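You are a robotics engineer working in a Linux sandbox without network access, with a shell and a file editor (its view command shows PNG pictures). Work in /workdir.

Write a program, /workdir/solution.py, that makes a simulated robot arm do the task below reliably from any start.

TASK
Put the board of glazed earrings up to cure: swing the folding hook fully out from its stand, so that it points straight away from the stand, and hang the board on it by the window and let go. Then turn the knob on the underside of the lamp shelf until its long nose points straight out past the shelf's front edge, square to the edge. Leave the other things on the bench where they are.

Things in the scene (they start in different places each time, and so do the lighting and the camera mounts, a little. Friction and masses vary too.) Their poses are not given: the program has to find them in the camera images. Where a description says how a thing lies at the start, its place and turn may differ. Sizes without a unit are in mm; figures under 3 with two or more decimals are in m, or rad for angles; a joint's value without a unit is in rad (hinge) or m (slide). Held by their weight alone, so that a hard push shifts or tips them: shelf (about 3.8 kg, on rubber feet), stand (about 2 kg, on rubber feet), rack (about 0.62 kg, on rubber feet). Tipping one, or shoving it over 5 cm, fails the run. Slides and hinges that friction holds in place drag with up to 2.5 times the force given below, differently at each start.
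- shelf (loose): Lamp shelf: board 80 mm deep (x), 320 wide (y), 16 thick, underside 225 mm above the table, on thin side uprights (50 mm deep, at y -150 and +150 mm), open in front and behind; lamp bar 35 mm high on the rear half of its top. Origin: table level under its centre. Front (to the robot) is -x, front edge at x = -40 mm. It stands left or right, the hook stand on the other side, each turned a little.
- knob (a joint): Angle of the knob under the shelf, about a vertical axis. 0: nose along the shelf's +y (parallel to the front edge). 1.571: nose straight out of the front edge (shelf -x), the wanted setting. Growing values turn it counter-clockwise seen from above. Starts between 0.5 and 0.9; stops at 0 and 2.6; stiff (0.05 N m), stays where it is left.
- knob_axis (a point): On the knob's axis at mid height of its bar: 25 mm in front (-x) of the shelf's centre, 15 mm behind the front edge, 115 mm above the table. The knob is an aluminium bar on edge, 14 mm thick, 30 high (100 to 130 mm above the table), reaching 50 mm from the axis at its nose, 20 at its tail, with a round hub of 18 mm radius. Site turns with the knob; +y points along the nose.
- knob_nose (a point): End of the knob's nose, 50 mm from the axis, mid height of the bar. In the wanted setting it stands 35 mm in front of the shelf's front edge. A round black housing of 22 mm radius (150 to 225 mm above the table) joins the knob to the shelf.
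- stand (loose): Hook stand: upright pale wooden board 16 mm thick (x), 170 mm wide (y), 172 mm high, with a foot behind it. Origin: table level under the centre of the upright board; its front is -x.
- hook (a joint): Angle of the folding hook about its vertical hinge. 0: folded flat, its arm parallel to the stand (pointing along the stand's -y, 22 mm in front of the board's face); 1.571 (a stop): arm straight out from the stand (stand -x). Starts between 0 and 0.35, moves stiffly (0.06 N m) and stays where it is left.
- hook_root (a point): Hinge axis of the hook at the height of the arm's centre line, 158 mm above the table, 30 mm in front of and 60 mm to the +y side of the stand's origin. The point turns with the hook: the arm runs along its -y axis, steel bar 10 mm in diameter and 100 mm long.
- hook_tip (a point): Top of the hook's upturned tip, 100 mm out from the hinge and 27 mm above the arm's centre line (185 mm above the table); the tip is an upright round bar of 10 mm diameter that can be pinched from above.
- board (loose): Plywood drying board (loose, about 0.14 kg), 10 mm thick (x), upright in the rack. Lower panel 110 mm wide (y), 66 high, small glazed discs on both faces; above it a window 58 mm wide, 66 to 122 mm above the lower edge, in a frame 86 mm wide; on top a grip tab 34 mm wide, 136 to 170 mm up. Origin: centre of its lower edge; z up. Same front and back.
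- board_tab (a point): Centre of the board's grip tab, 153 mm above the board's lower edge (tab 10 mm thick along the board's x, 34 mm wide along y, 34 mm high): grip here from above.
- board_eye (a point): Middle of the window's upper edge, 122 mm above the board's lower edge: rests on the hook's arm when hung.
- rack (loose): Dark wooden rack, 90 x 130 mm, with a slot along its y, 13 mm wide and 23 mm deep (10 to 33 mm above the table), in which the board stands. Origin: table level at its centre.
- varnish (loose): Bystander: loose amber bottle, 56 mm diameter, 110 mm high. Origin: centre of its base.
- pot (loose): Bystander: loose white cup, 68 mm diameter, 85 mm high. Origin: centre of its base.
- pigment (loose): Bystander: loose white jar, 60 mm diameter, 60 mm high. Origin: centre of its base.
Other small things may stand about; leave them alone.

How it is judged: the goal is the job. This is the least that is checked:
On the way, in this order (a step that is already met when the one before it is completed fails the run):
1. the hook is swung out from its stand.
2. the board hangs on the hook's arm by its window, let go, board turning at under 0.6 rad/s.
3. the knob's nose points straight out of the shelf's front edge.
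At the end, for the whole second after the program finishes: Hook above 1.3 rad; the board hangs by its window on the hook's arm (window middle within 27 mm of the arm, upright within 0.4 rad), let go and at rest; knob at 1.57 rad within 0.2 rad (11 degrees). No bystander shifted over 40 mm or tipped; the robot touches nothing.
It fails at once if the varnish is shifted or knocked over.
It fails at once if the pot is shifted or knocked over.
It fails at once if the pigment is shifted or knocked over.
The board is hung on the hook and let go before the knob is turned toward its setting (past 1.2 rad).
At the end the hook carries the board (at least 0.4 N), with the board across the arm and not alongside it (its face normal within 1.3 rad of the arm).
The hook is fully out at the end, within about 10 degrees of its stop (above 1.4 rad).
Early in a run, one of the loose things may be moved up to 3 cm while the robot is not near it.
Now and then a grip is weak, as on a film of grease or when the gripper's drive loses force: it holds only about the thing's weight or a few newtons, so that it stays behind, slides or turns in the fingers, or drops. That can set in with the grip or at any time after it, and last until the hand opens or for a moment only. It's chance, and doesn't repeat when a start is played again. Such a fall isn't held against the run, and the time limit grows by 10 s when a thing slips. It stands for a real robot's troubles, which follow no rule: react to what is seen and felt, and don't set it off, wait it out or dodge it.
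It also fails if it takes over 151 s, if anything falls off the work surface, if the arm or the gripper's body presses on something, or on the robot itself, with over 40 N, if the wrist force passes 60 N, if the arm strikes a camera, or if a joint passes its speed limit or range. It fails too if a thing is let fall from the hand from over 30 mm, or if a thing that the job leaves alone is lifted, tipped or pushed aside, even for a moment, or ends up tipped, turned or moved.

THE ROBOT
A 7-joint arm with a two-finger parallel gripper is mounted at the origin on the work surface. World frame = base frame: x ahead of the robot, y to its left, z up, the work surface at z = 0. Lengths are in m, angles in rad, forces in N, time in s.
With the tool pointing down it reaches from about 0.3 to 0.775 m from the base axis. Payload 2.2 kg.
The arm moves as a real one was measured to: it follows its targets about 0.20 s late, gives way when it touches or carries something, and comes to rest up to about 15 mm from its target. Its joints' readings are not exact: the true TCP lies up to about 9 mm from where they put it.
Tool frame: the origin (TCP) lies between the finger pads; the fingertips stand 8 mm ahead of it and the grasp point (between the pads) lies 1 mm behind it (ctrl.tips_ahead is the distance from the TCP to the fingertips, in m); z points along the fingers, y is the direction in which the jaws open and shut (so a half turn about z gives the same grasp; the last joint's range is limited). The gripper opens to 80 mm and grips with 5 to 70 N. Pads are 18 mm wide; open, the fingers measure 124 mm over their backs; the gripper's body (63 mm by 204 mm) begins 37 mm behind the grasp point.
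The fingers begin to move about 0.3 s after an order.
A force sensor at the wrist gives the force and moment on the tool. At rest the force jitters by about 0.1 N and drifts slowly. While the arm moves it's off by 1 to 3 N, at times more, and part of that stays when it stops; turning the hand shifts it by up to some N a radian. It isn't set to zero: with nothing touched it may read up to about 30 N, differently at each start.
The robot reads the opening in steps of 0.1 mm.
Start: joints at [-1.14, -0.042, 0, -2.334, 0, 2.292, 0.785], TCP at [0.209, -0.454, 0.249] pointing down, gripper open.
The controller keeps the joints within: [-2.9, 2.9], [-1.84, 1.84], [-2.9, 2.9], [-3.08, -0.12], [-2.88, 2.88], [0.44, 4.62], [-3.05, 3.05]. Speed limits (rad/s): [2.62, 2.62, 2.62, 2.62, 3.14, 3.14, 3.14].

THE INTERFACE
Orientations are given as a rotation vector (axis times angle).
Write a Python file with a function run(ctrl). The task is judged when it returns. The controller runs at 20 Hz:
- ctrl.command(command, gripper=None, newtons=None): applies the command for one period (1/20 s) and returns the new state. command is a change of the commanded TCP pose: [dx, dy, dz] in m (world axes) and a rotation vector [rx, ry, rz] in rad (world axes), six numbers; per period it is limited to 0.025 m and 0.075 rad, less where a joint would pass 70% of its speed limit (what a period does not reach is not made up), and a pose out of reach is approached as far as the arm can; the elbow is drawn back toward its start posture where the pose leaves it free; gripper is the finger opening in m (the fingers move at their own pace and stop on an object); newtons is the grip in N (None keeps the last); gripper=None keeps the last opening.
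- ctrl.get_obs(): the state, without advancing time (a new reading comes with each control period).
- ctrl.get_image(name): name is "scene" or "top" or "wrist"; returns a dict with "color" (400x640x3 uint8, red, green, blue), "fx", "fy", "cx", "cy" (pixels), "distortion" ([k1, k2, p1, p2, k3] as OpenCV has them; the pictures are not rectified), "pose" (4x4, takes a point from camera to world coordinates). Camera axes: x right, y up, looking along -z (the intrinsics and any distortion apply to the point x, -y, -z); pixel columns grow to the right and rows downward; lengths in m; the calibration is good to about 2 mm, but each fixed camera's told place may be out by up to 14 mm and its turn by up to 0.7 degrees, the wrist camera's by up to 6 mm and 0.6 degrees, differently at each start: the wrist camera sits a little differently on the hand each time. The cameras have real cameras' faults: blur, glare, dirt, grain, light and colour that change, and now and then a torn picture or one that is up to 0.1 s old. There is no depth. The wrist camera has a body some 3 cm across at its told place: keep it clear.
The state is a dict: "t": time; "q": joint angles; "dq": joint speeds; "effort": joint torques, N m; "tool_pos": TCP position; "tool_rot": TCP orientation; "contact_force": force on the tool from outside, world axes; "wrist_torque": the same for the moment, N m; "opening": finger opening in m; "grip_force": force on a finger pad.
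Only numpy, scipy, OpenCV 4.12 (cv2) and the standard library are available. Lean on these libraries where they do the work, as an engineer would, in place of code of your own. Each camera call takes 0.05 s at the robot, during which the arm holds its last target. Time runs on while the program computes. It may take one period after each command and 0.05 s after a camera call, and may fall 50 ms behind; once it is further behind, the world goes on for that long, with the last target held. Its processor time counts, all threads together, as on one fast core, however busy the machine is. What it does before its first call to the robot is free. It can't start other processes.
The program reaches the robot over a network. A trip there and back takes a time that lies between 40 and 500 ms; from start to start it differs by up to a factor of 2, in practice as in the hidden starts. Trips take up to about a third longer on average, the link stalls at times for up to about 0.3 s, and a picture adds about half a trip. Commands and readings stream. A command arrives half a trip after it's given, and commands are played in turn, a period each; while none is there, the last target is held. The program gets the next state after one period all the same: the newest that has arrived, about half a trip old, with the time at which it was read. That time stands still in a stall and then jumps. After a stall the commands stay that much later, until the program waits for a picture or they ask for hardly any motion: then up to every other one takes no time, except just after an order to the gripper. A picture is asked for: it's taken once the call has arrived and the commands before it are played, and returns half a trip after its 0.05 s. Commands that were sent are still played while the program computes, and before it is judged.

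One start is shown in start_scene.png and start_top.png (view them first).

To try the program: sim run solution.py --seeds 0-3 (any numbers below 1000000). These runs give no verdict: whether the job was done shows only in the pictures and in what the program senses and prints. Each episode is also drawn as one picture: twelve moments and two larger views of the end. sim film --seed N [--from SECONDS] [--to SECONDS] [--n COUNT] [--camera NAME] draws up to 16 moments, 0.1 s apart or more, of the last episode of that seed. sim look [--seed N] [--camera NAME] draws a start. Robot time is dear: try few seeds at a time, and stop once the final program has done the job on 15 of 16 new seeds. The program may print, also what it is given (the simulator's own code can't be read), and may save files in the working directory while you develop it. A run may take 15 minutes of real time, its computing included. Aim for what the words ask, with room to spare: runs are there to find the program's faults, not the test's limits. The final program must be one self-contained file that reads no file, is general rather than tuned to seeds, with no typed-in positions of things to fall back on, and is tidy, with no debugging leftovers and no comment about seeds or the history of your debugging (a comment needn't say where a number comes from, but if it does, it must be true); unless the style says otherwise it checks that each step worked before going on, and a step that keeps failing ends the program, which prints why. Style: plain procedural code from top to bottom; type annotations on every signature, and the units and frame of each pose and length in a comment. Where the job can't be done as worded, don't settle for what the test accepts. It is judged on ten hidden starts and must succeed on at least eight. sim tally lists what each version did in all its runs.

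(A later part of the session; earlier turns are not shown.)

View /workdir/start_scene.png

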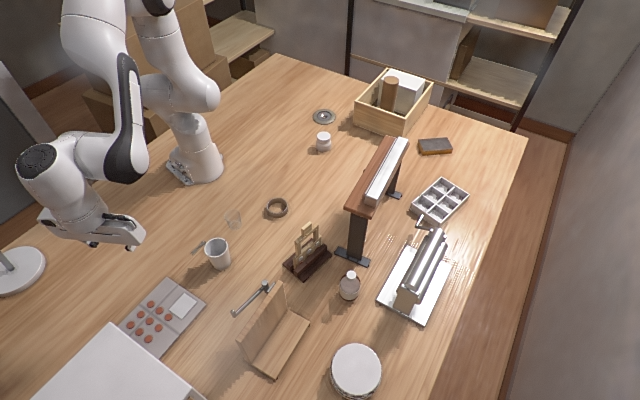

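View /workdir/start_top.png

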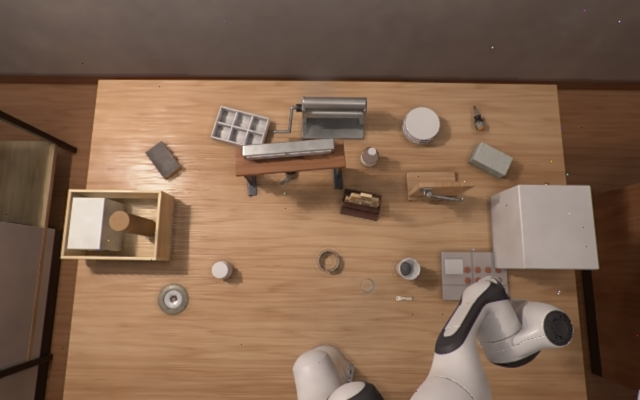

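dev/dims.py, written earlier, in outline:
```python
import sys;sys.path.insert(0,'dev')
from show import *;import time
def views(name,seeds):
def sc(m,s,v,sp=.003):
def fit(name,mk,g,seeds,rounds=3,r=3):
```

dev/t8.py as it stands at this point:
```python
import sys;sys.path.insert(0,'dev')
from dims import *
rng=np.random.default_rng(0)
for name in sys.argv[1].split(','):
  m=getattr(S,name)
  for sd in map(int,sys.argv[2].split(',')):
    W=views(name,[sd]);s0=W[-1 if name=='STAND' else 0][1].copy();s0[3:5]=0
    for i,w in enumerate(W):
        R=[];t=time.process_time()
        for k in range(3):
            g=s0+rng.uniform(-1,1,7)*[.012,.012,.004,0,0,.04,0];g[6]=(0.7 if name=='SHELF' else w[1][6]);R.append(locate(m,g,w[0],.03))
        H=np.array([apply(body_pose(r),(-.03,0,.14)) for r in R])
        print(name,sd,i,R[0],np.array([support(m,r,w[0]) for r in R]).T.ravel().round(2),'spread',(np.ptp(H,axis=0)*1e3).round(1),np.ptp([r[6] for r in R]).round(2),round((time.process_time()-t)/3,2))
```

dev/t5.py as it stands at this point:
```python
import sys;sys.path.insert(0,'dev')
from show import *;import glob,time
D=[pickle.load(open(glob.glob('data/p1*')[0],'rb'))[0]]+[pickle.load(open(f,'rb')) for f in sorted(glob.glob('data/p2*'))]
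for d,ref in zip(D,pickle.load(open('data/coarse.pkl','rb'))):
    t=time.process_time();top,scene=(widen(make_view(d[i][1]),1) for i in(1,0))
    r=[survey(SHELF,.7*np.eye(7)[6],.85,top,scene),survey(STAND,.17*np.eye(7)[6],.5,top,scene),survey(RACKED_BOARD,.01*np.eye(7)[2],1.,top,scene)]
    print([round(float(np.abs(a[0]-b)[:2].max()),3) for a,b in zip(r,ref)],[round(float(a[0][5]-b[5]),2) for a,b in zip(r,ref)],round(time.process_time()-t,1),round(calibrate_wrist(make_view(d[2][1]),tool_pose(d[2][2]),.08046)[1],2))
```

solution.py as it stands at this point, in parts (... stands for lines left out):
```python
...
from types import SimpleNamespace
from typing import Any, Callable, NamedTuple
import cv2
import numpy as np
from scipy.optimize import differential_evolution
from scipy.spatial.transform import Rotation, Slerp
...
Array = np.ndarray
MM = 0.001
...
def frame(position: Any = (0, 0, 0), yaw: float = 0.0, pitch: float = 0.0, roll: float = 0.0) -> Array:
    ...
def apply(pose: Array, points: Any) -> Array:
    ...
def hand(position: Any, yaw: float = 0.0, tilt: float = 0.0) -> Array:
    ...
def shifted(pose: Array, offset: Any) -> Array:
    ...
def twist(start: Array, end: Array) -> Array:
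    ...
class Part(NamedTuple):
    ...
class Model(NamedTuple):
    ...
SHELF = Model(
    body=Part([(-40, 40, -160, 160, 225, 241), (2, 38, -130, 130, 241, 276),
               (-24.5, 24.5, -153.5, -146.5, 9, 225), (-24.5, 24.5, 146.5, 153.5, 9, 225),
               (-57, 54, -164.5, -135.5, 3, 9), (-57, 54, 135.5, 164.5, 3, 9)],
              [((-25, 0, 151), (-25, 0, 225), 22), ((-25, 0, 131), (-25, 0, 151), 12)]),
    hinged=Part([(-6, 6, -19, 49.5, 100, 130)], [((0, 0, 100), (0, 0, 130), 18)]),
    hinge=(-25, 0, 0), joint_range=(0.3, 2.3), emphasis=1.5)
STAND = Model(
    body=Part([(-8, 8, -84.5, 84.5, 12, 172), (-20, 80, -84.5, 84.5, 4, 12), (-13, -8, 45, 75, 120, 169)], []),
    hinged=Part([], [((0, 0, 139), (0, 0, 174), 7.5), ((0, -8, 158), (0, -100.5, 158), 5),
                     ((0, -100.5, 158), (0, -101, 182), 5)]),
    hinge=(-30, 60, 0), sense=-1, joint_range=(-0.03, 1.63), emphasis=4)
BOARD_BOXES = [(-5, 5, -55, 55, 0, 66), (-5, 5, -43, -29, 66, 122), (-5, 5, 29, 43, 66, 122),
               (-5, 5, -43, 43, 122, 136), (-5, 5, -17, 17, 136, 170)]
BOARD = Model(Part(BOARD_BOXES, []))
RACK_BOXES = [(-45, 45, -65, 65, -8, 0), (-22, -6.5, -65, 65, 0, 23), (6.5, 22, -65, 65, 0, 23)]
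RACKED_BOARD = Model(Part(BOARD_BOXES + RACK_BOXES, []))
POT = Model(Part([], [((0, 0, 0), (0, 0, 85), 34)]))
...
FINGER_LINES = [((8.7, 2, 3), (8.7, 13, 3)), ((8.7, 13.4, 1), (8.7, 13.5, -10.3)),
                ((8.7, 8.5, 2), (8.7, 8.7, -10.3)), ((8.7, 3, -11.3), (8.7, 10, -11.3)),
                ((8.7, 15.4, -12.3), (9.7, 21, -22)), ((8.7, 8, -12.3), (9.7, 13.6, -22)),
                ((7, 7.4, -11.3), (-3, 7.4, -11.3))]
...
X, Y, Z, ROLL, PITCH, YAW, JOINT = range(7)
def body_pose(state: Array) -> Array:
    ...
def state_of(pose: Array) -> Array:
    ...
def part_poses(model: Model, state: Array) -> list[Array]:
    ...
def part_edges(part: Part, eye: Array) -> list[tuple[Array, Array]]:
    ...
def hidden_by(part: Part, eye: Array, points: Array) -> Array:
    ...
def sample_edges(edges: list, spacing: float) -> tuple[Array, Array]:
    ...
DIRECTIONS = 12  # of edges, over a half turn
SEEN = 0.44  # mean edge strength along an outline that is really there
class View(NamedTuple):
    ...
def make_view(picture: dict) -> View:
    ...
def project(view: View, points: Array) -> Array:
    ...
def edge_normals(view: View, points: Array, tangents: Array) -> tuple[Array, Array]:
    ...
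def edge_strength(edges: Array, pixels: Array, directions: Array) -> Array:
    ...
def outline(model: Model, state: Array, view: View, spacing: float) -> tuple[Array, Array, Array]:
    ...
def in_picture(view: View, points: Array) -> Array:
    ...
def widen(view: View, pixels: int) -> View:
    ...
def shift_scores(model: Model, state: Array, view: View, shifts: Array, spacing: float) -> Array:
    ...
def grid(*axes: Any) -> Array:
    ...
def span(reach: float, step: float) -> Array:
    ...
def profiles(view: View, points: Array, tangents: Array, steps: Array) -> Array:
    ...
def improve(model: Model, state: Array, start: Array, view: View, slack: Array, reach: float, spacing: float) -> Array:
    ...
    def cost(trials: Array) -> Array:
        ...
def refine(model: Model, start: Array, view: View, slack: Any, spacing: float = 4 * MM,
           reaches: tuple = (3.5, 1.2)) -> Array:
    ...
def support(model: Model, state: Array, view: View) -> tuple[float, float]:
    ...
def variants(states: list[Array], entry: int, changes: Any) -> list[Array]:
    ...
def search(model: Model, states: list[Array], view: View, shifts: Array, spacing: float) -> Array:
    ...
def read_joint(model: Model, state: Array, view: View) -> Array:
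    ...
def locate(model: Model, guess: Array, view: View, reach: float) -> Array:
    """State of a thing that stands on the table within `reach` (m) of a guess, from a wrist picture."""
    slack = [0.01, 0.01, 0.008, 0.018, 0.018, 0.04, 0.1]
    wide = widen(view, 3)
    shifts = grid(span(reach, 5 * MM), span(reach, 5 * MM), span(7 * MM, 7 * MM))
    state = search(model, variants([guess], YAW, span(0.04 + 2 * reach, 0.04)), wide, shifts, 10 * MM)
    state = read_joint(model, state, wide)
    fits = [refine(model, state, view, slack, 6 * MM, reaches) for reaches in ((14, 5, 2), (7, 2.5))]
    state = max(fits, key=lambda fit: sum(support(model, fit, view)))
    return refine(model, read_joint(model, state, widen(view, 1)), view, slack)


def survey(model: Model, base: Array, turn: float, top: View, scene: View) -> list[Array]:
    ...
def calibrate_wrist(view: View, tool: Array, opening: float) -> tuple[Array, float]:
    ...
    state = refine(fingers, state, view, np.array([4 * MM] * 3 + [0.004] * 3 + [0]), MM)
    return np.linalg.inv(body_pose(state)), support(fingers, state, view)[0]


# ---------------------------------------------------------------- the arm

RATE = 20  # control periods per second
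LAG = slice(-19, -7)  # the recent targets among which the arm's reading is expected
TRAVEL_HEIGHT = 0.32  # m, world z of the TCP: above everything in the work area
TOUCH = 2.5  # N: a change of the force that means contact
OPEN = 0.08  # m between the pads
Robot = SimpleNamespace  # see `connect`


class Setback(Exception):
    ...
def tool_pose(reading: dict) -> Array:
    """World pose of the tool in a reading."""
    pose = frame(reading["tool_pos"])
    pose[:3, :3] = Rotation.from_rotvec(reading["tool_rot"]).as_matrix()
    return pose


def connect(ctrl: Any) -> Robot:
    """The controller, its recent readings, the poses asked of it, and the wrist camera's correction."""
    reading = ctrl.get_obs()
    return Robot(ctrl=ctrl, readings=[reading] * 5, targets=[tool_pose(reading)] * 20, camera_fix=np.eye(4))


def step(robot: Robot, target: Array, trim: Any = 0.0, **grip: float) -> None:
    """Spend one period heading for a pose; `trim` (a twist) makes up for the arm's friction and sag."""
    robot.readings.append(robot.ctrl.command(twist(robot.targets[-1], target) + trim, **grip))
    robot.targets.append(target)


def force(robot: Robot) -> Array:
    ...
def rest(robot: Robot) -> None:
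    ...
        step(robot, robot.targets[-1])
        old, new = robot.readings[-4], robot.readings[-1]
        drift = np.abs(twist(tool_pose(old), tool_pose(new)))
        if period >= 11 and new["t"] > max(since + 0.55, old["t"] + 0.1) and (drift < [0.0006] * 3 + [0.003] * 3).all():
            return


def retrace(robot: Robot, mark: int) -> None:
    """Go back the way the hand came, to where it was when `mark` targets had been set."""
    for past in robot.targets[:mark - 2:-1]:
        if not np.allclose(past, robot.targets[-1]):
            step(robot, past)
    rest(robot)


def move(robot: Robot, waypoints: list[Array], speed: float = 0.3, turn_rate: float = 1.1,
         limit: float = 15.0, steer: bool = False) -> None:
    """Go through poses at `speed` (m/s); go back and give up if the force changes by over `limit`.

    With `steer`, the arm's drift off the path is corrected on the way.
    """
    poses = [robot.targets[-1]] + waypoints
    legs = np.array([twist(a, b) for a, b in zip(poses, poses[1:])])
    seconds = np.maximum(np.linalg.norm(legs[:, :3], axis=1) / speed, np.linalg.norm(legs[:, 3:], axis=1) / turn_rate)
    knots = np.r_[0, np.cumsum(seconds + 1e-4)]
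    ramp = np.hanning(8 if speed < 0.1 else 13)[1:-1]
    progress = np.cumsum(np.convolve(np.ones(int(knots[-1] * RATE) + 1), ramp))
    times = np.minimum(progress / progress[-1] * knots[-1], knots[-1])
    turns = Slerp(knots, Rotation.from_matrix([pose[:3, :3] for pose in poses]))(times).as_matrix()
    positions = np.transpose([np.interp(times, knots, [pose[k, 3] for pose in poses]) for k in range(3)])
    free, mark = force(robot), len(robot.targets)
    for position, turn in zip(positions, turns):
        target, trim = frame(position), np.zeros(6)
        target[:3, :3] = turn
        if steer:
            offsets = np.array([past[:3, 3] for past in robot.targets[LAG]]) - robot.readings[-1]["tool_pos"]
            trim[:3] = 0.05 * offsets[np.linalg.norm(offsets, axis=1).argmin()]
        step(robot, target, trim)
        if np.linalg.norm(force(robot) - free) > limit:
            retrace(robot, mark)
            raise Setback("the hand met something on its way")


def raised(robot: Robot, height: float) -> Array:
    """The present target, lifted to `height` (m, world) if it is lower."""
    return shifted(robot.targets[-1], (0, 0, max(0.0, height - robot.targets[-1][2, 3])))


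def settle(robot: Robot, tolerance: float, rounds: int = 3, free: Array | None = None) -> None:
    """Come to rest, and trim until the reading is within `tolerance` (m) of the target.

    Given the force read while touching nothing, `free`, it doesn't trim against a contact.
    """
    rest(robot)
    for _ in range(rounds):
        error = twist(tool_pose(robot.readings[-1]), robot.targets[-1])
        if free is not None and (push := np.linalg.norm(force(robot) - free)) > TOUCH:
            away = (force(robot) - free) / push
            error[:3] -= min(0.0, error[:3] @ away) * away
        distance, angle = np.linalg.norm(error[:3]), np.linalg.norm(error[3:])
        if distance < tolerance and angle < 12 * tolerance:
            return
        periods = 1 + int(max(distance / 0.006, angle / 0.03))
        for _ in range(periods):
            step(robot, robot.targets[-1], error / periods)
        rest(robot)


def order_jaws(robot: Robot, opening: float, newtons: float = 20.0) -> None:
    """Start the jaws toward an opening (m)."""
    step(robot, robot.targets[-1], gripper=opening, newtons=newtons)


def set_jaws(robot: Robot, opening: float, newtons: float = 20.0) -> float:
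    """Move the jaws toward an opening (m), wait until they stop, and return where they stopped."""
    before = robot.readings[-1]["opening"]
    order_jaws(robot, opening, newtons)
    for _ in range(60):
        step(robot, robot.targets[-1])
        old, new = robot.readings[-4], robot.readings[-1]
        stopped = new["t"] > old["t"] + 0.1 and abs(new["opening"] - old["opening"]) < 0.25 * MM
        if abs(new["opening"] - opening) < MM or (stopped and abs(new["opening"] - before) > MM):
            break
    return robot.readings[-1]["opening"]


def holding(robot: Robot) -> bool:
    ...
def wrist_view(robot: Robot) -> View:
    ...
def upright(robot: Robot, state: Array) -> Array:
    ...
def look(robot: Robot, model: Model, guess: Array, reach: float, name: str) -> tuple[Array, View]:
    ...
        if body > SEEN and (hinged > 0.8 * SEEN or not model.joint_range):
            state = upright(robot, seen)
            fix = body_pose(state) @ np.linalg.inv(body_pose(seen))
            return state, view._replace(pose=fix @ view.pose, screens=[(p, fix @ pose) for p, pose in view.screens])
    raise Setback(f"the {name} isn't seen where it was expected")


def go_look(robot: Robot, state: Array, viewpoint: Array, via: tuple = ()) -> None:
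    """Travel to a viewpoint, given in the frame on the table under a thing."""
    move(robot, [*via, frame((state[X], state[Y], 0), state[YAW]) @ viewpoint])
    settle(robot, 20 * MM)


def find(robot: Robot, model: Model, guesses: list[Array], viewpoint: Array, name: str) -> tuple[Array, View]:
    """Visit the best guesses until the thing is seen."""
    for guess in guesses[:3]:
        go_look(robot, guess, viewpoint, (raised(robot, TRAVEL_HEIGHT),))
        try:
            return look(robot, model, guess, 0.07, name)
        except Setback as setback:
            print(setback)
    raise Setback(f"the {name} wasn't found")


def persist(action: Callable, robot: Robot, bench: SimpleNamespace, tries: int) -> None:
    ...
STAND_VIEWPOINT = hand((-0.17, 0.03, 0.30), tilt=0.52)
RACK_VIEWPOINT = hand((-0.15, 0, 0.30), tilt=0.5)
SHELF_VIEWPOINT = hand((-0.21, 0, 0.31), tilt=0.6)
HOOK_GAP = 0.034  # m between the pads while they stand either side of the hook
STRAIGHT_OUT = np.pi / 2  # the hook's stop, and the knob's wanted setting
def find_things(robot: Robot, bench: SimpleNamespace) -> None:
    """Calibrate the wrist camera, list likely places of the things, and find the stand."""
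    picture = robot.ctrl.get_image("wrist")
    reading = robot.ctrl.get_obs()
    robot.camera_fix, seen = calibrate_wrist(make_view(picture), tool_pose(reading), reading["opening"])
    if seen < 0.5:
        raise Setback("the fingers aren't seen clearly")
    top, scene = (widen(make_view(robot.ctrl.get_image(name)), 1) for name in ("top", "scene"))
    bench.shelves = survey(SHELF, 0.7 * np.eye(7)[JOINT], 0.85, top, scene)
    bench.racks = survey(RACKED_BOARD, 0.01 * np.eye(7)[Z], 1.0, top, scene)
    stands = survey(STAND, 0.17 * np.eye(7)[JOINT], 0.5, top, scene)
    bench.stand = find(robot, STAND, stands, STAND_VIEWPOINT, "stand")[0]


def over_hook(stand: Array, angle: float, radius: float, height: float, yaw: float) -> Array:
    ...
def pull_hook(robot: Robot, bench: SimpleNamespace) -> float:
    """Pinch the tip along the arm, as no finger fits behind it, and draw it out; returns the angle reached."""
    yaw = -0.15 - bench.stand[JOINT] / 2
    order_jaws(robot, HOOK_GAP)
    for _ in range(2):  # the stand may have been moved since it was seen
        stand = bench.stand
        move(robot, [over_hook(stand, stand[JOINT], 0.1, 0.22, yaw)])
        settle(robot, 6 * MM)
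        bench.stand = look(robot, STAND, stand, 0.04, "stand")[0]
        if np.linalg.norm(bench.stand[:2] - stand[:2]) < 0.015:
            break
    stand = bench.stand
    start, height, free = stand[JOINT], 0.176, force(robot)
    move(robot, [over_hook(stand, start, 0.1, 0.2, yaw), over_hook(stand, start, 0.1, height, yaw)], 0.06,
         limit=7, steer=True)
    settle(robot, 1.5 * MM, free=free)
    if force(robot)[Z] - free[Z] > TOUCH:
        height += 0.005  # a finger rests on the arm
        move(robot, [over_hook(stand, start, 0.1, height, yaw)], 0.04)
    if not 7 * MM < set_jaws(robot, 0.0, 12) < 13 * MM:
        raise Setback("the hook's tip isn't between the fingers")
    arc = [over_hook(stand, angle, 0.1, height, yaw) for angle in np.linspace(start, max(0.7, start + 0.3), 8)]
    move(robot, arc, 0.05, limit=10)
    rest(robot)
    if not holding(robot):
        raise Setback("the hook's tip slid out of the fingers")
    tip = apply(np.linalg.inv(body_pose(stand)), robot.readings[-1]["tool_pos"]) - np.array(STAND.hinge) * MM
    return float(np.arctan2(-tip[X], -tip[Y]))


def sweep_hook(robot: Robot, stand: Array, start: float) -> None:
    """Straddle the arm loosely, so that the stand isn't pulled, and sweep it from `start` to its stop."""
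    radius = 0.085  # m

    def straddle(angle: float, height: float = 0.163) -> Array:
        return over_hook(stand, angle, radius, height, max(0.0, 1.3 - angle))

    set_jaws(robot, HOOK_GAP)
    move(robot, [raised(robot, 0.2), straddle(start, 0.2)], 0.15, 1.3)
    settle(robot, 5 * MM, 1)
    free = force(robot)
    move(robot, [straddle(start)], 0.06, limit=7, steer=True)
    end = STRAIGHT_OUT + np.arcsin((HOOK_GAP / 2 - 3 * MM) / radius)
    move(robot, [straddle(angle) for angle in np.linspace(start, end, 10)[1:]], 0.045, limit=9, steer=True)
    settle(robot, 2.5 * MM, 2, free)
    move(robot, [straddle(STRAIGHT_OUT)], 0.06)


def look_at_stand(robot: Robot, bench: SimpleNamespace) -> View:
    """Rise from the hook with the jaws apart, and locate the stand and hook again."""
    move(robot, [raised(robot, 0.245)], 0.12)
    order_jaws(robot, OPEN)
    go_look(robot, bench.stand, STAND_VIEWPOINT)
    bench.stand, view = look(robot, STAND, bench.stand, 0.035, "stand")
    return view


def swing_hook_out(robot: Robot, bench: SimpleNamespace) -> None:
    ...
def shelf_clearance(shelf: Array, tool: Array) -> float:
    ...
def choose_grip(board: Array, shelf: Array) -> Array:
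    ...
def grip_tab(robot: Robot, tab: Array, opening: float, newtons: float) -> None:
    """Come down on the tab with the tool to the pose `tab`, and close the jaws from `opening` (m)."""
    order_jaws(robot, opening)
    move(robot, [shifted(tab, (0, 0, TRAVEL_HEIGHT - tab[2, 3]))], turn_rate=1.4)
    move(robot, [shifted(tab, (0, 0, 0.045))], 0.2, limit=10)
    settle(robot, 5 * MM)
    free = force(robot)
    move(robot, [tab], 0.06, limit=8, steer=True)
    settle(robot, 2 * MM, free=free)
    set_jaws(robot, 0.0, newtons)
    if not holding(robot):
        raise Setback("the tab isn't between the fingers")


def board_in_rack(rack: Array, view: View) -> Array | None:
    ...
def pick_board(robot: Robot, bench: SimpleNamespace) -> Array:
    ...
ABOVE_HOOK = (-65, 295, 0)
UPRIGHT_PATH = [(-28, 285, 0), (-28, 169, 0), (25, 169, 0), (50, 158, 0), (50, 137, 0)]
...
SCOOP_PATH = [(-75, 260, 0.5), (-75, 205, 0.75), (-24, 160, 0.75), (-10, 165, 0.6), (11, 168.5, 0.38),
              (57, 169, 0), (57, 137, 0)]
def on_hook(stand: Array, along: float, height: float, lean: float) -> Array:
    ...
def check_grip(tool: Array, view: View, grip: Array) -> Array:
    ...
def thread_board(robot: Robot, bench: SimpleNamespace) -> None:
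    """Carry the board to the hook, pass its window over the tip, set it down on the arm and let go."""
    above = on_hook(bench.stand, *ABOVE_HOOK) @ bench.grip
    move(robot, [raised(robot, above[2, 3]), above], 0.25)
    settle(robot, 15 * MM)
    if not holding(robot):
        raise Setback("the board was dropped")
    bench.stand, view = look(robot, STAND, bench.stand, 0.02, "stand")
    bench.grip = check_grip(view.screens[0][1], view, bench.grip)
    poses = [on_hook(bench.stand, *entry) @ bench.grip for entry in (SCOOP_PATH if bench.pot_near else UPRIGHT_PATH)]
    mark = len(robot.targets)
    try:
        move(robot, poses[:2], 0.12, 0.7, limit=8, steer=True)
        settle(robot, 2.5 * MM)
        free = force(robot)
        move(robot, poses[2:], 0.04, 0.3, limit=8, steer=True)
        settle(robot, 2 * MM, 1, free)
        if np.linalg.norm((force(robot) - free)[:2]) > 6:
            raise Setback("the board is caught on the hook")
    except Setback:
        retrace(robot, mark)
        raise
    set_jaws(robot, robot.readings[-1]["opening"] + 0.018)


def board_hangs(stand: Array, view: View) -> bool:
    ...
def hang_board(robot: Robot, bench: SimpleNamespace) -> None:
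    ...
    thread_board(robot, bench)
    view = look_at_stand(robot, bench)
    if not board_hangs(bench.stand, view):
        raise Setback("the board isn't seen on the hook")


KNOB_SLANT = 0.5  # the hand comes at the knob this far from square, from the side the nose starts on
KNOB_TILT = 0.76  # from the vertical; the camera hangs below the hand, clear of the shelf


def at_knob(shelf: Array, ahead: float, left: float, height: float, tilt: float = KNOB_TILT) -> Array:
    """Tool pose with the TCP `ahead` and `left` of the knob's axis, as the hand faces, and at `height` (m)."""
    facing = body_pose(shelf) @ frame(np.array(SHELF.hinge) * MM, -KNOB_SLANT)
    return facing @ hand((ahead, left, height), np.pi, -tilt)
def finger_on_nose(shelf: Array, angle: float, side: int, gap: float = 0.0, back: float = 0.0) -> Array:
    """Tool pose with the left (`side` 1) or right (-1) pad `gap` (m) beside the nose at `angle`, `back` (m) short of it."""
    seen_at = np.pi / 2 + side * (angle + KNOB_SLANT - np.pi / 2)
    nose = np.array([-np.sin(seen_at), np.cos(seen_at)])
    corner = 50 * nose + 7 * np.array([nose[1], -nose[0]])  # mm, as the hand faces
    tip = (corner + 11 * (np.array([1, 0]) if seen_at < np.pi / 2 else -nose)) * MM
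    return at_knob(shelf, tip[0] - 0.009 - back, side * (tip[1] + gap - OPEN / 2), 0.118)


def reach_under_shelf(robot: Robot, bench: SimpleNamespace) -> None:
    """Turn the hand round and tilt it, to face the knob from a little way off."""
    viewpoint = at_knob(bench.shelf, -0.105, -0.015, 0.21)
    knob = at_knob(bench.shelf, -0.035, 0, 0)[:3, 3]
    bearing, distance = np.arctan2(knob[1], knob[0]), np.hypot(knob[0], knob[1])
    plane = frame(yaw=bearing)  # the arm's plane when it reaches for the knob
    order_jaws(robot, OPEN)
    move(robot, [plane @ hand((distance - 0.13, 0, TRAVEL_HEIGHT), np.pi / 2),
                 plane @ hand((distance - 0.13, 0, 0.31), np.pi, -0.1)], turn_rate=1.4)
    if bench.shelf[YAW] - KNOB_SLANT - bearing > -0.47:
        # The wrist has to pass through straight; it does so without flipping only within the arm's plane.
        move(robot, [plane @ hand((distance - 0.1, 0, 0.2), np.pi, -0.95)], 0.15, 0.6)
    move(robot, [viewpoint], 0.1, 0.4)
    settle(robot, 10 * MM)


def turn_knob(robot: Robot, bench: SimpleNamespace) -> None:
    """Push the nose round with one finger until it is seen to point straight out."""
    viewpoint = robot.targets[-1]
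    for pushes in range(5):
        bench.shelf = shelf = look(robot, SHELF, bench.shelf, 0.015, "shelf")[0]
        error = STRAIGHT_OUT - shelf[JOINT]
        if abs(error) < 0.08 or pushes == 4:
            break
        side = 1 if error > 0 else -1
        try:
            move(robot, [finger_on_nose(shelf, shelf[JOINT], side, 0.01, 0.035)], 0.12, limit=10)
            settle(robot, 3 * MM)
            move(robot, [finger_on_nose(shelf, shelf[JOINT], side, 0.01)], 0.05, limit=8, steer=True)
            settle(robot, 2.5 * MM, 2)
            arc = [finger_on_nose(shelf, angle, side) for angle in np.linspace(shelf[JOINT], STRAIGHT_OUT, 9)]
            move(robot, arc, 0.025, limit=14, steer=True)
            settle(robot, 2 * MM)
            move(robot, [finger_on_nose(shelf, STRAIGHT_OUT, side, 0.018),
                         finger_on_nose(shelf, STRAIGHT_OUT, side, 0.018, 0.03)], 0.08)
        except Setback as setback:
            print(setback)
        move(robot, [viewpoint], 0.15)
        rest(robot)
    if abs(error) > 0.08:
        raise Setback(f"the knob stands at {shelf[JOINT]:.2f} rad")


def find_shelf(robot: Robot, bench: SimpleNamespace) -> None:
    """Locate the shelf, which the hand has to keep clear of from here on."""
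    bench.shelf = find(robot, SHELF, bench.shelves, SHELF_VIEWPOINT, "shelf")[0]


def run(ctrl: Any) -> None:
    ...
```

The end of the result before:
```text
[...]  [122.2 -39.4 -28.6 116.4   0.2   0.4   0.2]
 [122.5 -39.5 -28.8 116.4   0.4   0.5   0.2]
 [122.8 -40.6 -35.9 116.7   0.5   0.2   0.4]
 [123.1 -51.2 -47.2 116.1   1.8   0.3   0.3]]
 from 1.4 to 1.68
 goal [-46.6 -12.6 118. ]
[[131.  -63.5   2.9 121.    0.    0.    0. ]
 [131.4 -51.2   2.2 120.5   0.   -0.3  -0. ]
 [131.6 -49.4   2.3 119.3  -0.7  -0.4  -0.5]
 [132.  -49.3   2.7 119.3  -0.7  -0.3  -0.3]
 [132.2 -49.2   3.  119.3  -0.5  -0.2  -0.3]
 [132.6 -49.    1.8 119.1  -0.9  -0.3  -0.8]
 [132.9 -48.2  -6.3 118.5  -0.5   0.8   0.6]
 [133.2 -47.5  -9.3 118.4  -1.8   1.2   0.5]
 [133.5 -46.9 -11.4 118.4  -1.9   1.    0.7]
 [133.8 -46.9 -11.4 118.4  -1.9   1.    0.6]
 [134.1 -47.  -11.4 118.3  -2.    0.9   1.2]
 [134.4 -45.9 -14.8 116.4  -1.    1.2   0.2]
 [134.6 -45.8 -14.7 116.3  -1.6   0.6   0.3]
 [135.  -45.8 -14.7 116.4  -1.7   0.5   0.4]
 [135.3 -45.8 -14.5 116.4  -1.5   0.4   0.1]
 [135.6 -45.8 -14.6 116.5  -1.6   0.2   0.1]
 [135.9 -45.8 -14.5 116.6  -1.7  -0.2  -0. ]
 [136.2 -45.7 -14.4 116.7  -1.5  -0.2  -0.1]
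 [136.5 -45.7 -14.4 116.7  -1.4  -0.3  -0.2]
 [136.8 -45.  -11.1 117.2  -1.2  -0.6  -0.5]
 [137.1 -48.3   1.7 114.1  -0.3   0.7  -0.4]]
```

```bash
cd /workdir; python3 - <<'E'
s=open('solution.py').read()
def rep(a,b,new):
    global s
    i=s.index(a);j=s.index(b,i) if b else len(s);s=s[:i]+new+s[j:]
def sub(a,b):
    global s
    assert a in s,a
    s=s.replace(a,b)
rep('    state = read_joint(model, state, wide)','    return refine(model, read_joint','''    state = read_joint(model, state, wide)
    starts = [(state, (6, 2.5)), (state, (14, 5, 2))]
    if reach < 0.025:
        starts.append((np.r_[guess[:JOINT], state[JOINT]], (16, 6, 2)))
    fits = [refine(model, start, view, slack, 6 * MM, reaches) for start, reaches in starts]
    state = max(fits, key=lambda fit: np.dot(support(model, fit, view), (1, model.emphasis / 4)))
''')
sub('''LAG = slice(-19, -7)  # the recent targets among which the arm's reading is expected
''','')
rep('def connect','def step','''def connect(ctrl: Any) -> Robot:
    """The controller with its readings, the poses asked of it, its delay (s) and the wrist camera's correction."""
    reading = ctrl.get_obs()
    return Robot(ctrl=ctrl, readings=[reading] * 5, targets=[tool_pose(reading)] * 30, delay=0.6, camera_fix=np.eye(4))


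''')
rep('def rest','def retrace','''def rest(robot: Robot, creep: float = 0.6 * MM) -> None:
    """Hold the target until the arm has answered, and moves by less than `creep` (m) in three periods."""
    answered = robot.readings[-1]["t"] + robot.delay + 0.15
    for _ in range(3 * RATE):
        step(robot, robot.targets[-1])
        old, new = robot.readings[-4], robot.readings[-1]
        drift = np.abs(twist(tool_pose(old), tool_pose(new)))
        if new["t"] > max(answered, old["t"] + 0.1) and drift[:3].max() < creep and drift[3:].max() < 5 * creep:
            return


''')
sub('''            offsets = np.array([past[:3, 3] for past in robot.targets[LAG]]) - robot.readings[-1]["tool_pos"]
''','''            due = robot.targets[-lag - 7:-lag + 2]  # where the arm should be by now, give or take
            offsets = np.array([past[:3, 3] for past in due]) - robot.readings[-1]["tool_pos"]
''')
sub("    free, mark = force(robot), len(robot.targets)\n","    free, mark, lag = force(robot), len(robot.targets), round(robot.delay * RATE)\n")
rep('def raised','def order_jaws','''def raised(robot: Robot, height: float) -> Array:
    """The present target, lifted to `height` (m, world) if it is lower."""
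    return shifted(robot.targets[-1], (0, 0, max(0.0, height - robot.targets[-1][2, 3])))


def travel(robot: Robot, goal: Array, height: float = TRAVEL_HEIGHT) -> None:
    """Rise to `height` (m, world) and go to a pose, turning the hand the way its last joint has room for."""
    start = raised(robot, height)
    yaws = [np.arctan2(pose[1, 0], pose[0, 0]) for pose in (start, goal)]
    turn = (yaws[1] - yaws[0] + np.pi) % (2 * np.pi) - np.pi
    roundabout = []
    if abs(turn) > 1.5 and abs(robot.readings[-1]["q"][6] - turn) > 3.2:
        roundabout = [hand((start[:3, 3] + goal[:3, 3]) / 2, yaws[0] + turn / 2 + np.pi)]
    move(robot, [start, *roundabout, goal], turn_rate=1.3)


def settle(robot: Robot, tolerance: float, rounds: int = 3, free: Array | None = None) -> None:
    """Come to rest, and trim until the reading is within `tolerance` (m) of the target.

    Given the force read while touching nothing, `free`, it doesn't trim against a contact.
    """
    for trims in range(rounds + 1):
        rest(robot, np.clip(tolerance / 5, 0.6 * MM, 1.5 * MM))
        error = twist(tool_pose(robot.readings[-1]), robot.targets[-1])
        if free is not None and (push := np.linalg.norm(force(robot) - free)) > TOUCH:
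            away = (force(robot) - free) / push
            error[:3] -= min(0.0, error[:3] @ away) * away
        distance, angle = np.linalg.norm(error[:3]), np.linalg.norm(error[3:])
        if trims == rounds or (distance < tolerance and angle < 0.06):
            break
        periods = 1 + int(max(distance / 0.006, angle / 0.03))
        for _ in range(periods):
            step(robot, robot.targets[-1], 0.85 * error / periods)
    if distance > 0.025:
        raise Setback("the arm doesn't get where it is sent")


''')
rep('def go_look','def find(','''def look_from(state: Array, viewpoint: Array) -> Array:
    """World pose of a viewpoint that is given in the frame on the table under a thing."""
    return frame((state[X], state[Y], 0), state[YAW]) @ viewpoint


''')
sub("        go_look(robot, guess, viewpoint, (raised(robot, TRAVEL_HEIGHT),))\n","        travel(robot, look_from(guess, viewpoint))\n        settle(robot, 20 * MM)\n")
sub('''    move(robot, [raised(robot, 0.245)], 0.12)
    order_jaws(robot, OPEN)
    go_look(robot, bench.stand, STAND_VIEWPOINT)
''','''    move(robot, [raised(robot, 0.245)], 0.12)
    order_jaws(robot, OPEN)
    travel(robot, look_from(bench.stand, STAND_VIEWPOINT), 0.245)
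    settle(robot, 20 * MM)
''')
rep('''    picture = robot.ctrl.get_image("wrist")''','    bench.shelves =','''    pictures, times = [], []
    for name in ("top", "scene", "wrist"):
        pictures.append(robot.ctrl.get_image(name))
        times.append(robot.ctrl.get_obs()["t"])
    trip = np.clip((np.diff(times).min() - 0.05) / 1.5, 0.04, 0.55)  # s: a picture takes 1.5 trips and 0.05 s
    robot.delay = trip + 0.25
    robot.readings.append(reading := robot.ctrl.get_obs())
    top, scene, wrist = map(make_view, pictures)
    robot.camera_fix, seen = calibrate_wrist(wrist, tool_pose(reading), reading["opening"])
    if seen < SEEN:
        raise Setback("the fingers aren't seen clearly")
    top, scene = widen(top, 1), widen(scene, 1)
''')
sub("    settle(robot, 5 * MM, 1)\n    free = force(robot)\n    move(robot, [straddle(start)]","    settle(robot, 6 * MM, 1)\n    free = force(robot)\n    move(robot, [straddle(start)]")
sub("    move(robot, [shifted(tab, (0, 0, TRAVEL_HEIGHT - tab[2, 3]))], turn_rate=1.4)\n","    travel(robot, shifted(tab, (0, 0, TRAVEL_HEIGHT - tab[2, 3])), 0.0)\n")
sub("    settle(robot, 5 * MM)\n    free = force(robot)\n    move(robot, [tab]","    settle(robot, 6 * MM)\n    free = force(robot)\n    move(robot, [tab]")
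sub("    settle(robot, 2 * MM, free=free)\n    set_jaws(robot, 0.0, newtons)","    settle(robot, 2.5 * MM, free=free)\n    set_jaws(robot, 0.0, newtons)")
rep('    above = on_hook(','    poses = [on_hook','''    if bench.grip[0, 0] < -0.5:  # the board's faces are alike: turn the one on the camera's side to the stand
        bench.grip = frame(yaw=np.pi) @ bench.grip
    above = on_hook(bench.stand, *ABOVE_HOOK) @ bench.grip
    travel(robot, above, above[2, 3])
    settle(robot, 15 * MM)
    if not holding(robot):
        raise Setback("the board was dropped")
    if bench.grip[0, 0] > 0.5:  # held by its edges, the board hides the hook
        view = wrist_view(robot)
    else:
        bench.stand, view = look(robot, STAND, bench.stand, 0.02, "stand")
    bench.grip = check_grip(view.screens[0][1], view, bench.grip)
''')
sub("settle(robot, 2.5 * MM)\n        free = force(robot)\n        move(robot, poses[2:]","settle(robot, 3 * MM)\n        free = force(robot)\n        move(robot, poses[2:]")
sub("settle(robot, 2 * MM, 1, free)\n        if np","settle(robot, 3 * MM, 1, free)\n        if np")
sub("corner = 50 * nose + 7 * np.array","corner = 50 * nose + 9 * np.array")
rep('def turn_knob','def find_shelf','''def push_nose(robot: Robot, shelf: Array, aim: float, side: int) -> None:
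    """Bring one finger beside the nose, push it round to the angle `aim`, and draw the finger away."""
    start = shelf[JOINT]
    move(robot, [finger_on_nose(shelf, start, side, 0.011, 0.032)], 0.14, limit=10)
    settle(robot, 4 * MM)
    move(robot, [finger_on_nose(shelf, start, side, 0.011)], 0.05, limit=8, steer=True)
    arc = [finger_on_nose(shelf, angle, side) for angle in np.linspace(start, aim, 9)]
    move(robot, arc, 0.028, limit=12, steer=True)
    settle(robot, 2.5 * MM, 2)
    move(robot, [finger_on_nose(shelf, aim, side, 0.016), finger_on_nose(shelf, aim, side, 0.016, 0.03)], 0.08)


def turn_knob(robot: Robot, bench: SimpleNamespace) -> None:
    """Push the nose round until it is seen to point straight out; each miss corrects the next aim."""
    viewpoint, aim, pushed = robot.targets[-1], STRAIGHT_OUT, False
    for pushes in range(5):
        shelf = look(robot, SHELF, bench.shelf, 0.012, "shelf")[0]
        if np.linalg.norm(shelf[:3] - bench.shelf[:3]) > 0.016:
            raise Setback("the shelf seems to be somewhere else than before")
        bench.shelf, error = shelf, STRAIGHT_OUT - shelf[JOINT]
        if abs(error) < 0.09:
            return
        if pushes == 4 or robot.readings[-1]["t"] > LAST_PUSH:
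            break
        aim += np.clip(error, -0.15, 0.15) * pushed
        try:
            push_nose(robot, shelf, aim, 1 if error > 0 else -1)
            pushed = True
        except Setback as setback:
            print(setback)
            pushed = False
            move(robot, [robot.targets[-1] @ frame((0, 0, -0.03))], 0.06)
        move(robot, [viewpoint], 0.15)
        rest(robot, 1.5 * MM)
    raise Setback(f"the knob stands at {bench.shelf[JOINT]:.2f} rad")


''')
sub("KNOB_TILT = 0.76","LAST_PUSH = 133.0  # s: a push begun later wouldn't end in time\nKNOB_TILT = 0.76")
sub("move(robot, [viewpoint], 0.1, 0.4)\n    settle(robot, 10 * MM)","move(robot, [viewpoint], 0.1, 0.4)\n    settle(robot, 15 * MM)")
open('solution.py','w').write(s)
E
cat > dev/t8.py <<'E'
import sys;sys.path.insert(0,'dev')
from dims import *
rng=np.random.default_rng(0)
for sd in (5,1,6):
    L=load(sd);W=views('SHELF',[sd]);T=W[0][0].screens[0][1]
    s0=upright(SimpleNamespace(readings=[dict(tool_pos=T[:3,3],tool_rot=np.zeros(3))]),W[0][1])
    for i,w in enumerate(W[1:]):
        t=time.process_time()
        R=[locate(SHELF,s0+rng.uniform(-1,1,7)*[.004,.004,.003,0,0,.01,0],w[0],.012) for k in range(3)]
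        print(sd,i,R[0],np.array([support(SHELF,r,w[0]) for r in R]).T.ravel().round(2),round((time.process_time()-t)/3,2))
E
python3 dev/t8.py; python3 dev/t5.py | awk '{print}' | head -30
```

```text
5 0 [ 0.6    0.266  0.005  0.021 -0.015  0.171  0.838] [0.63 0.63 0.63 0.49 0.48 0.49] 0.87
5 1 [ 0.6    0.266  0.004  0.022 -0.012  0.172  0.83 ] [0.63 0.63 0.63 0.5  0.5  0.5 ] 0.86
5 2 [ 0.6    0.266  0.004  0.022 -0.01   0.172  0.826] [0.64 0.63 0.63 0.49 0.49 0.49] 0.87
5 3 [ 0.599  0.266  0.005  0.024 -0.009  0.173  1.835] [0.64 0.64 0.64 0.46 0.47 0.47] 0.86
5 4 [0.598 0.265 0.003 0.026 0.001 0.177 1.538] [0.62 0.62 0.63 0.54 0.54 0.54] 0.9
5 5 [ 0.598  0.265  0.003  0.025 -0.     0.178  1.537] [0.62 0.62 0.62 0.54 0.53 0.53] 0.89
1 0 [ 0.524  0.329  0.009 -0.001 -0.015  0.667  0.653] [0.66 0.66 0.66 0.61 0.61 0.61] 0.85
1 1 [ 0.524  0.33   0.008  0.    -0.013  0.667  1.811] [0.63 0.63 0.63 0.59 0.6  0.59] 0.88
1 2 [ 0.522  0.33   0.008  0.003 -0.011  0.674  1.63 ] [0.66 0.66 0.66 0.6  0.6  0.6 ] 0.88
6 0 [ 0.529 -0.217  0.006  0.008 -0.008  0.196  0.571] [0.6  0.6  0.6  0.48 0.48 0.51] 0.91
6 1 [ 0.529 -0.217  0.006  0.007 -0.007  0.193  1.666] [0.59 0.59 0.59 0.57 0.56 0.52] 0.87
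6 2 [ 0.53  -0.217  0.007  0.009 -0.006  0.196  1.391] [0.61 0.6  0.61 0.57 0.57 0.57] 0.87
6 3 [ 0.53  -0.218  0.006  0.005 -0.007  0.194  1.677] [0.58 0.59 0.59 0.54 0.54 0.55] 0.86
[0.002, 0.005, 0.004] [-0.02, 0.02, -0.04] 2.2 0.74
[0.003, 0.004, 0.001] [-0.03, -0.02, -0.03] 2.1 0.75
[0.001, 0.001, 0.001] [-0.04, -0.0, 0.0] 2.3 0.74
[0.001, 0.011, 0.006] [0.01, -0.07, -0.01] 2.4 0.75
[0.004, 0.005, 0.005] [-0.0, 0.03, -0.02] 2.3 0.73
[0.002, 0.004, 0.003] [0.03, -0.01, -0.01] 2.2 0.66
[0.002, 0.002, 0.005] [0.01, 0.01, -0.01] 2.3 0.73
[0.003, 0.006, 0.003] [0.02, -0.01, 0.04] 2.1 0.68
[0.003, 0.002, 0.006] [-0.03, -0.04, 0.05] 2.2 0.75
[0.002, 0.004, 0.005] [0.0, 0.01, -0.07] 2.3 0.75
[0.001, 0.003, 0.004] [-0.02, 0.02, 0.03] 2.2 0.74
[0.004, 0.002, 0.004] [-0.03, 0.0, 0.01] 2.2 0.74
[0.002, 0.001, 0.01] [0.02, -0.01, -0.04] 2.2 0.76
[0.002, 0.002, 0.002] [-0.01, -0.03, 0.03] 2.2 0.74
[0.001, 0.002, 0.004] [0.01, -0.01, -0.02] 2.2 0.73
[0.003, 0.001, 0.003] [0.02, 0.04, 0.06] 2.2 0.73
[0.004, 0.005, 0.0] [0.02, -0.0, -0.02] 2.2 0.75
[0.003, 0.002, 0.003] [0.03, -0.03, 0.02] 2.1 0.72
[0.002, 0.002, 0.004] [0.01, -0.04, 0.01] 2.2 0.72
[0.003, 0.001, 0.005] [0.0, 0.01, -0.04] 2.3 0.76
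[0.002, 0.007, 0.003] [-0.01, -0.12, -0.06] 2.3 0.73
[0.003, 0.003, 0.005] [0.02, 0.02, -0.02] 2.3 0.73
[0.002, 0.004, 0.001] [0.03, -0.07, -0.05] 2.1 0.73
[0.003, 0.002, 0.004] [0.02, 0.01, -0.06] 2.1 0.73
[0.002, 0.002, 0.006] [0.0, 0.02, 0.08] 2.1 0.76
[0.002, 0.001, 0.004] [0.04, 0.02, 0.01] 2.1 0.64
[0.003, 0.01, 0.001] [-0.01, -0.03, 0.01] 2.1 0.72
[0.002, 0.005, 0.002] [0.03, -0.08, -0.01] 2.2 0.71
[0.003, 0.005, 0.005] [-0.02, 0.04, -0.06] 2.1 0.7
```

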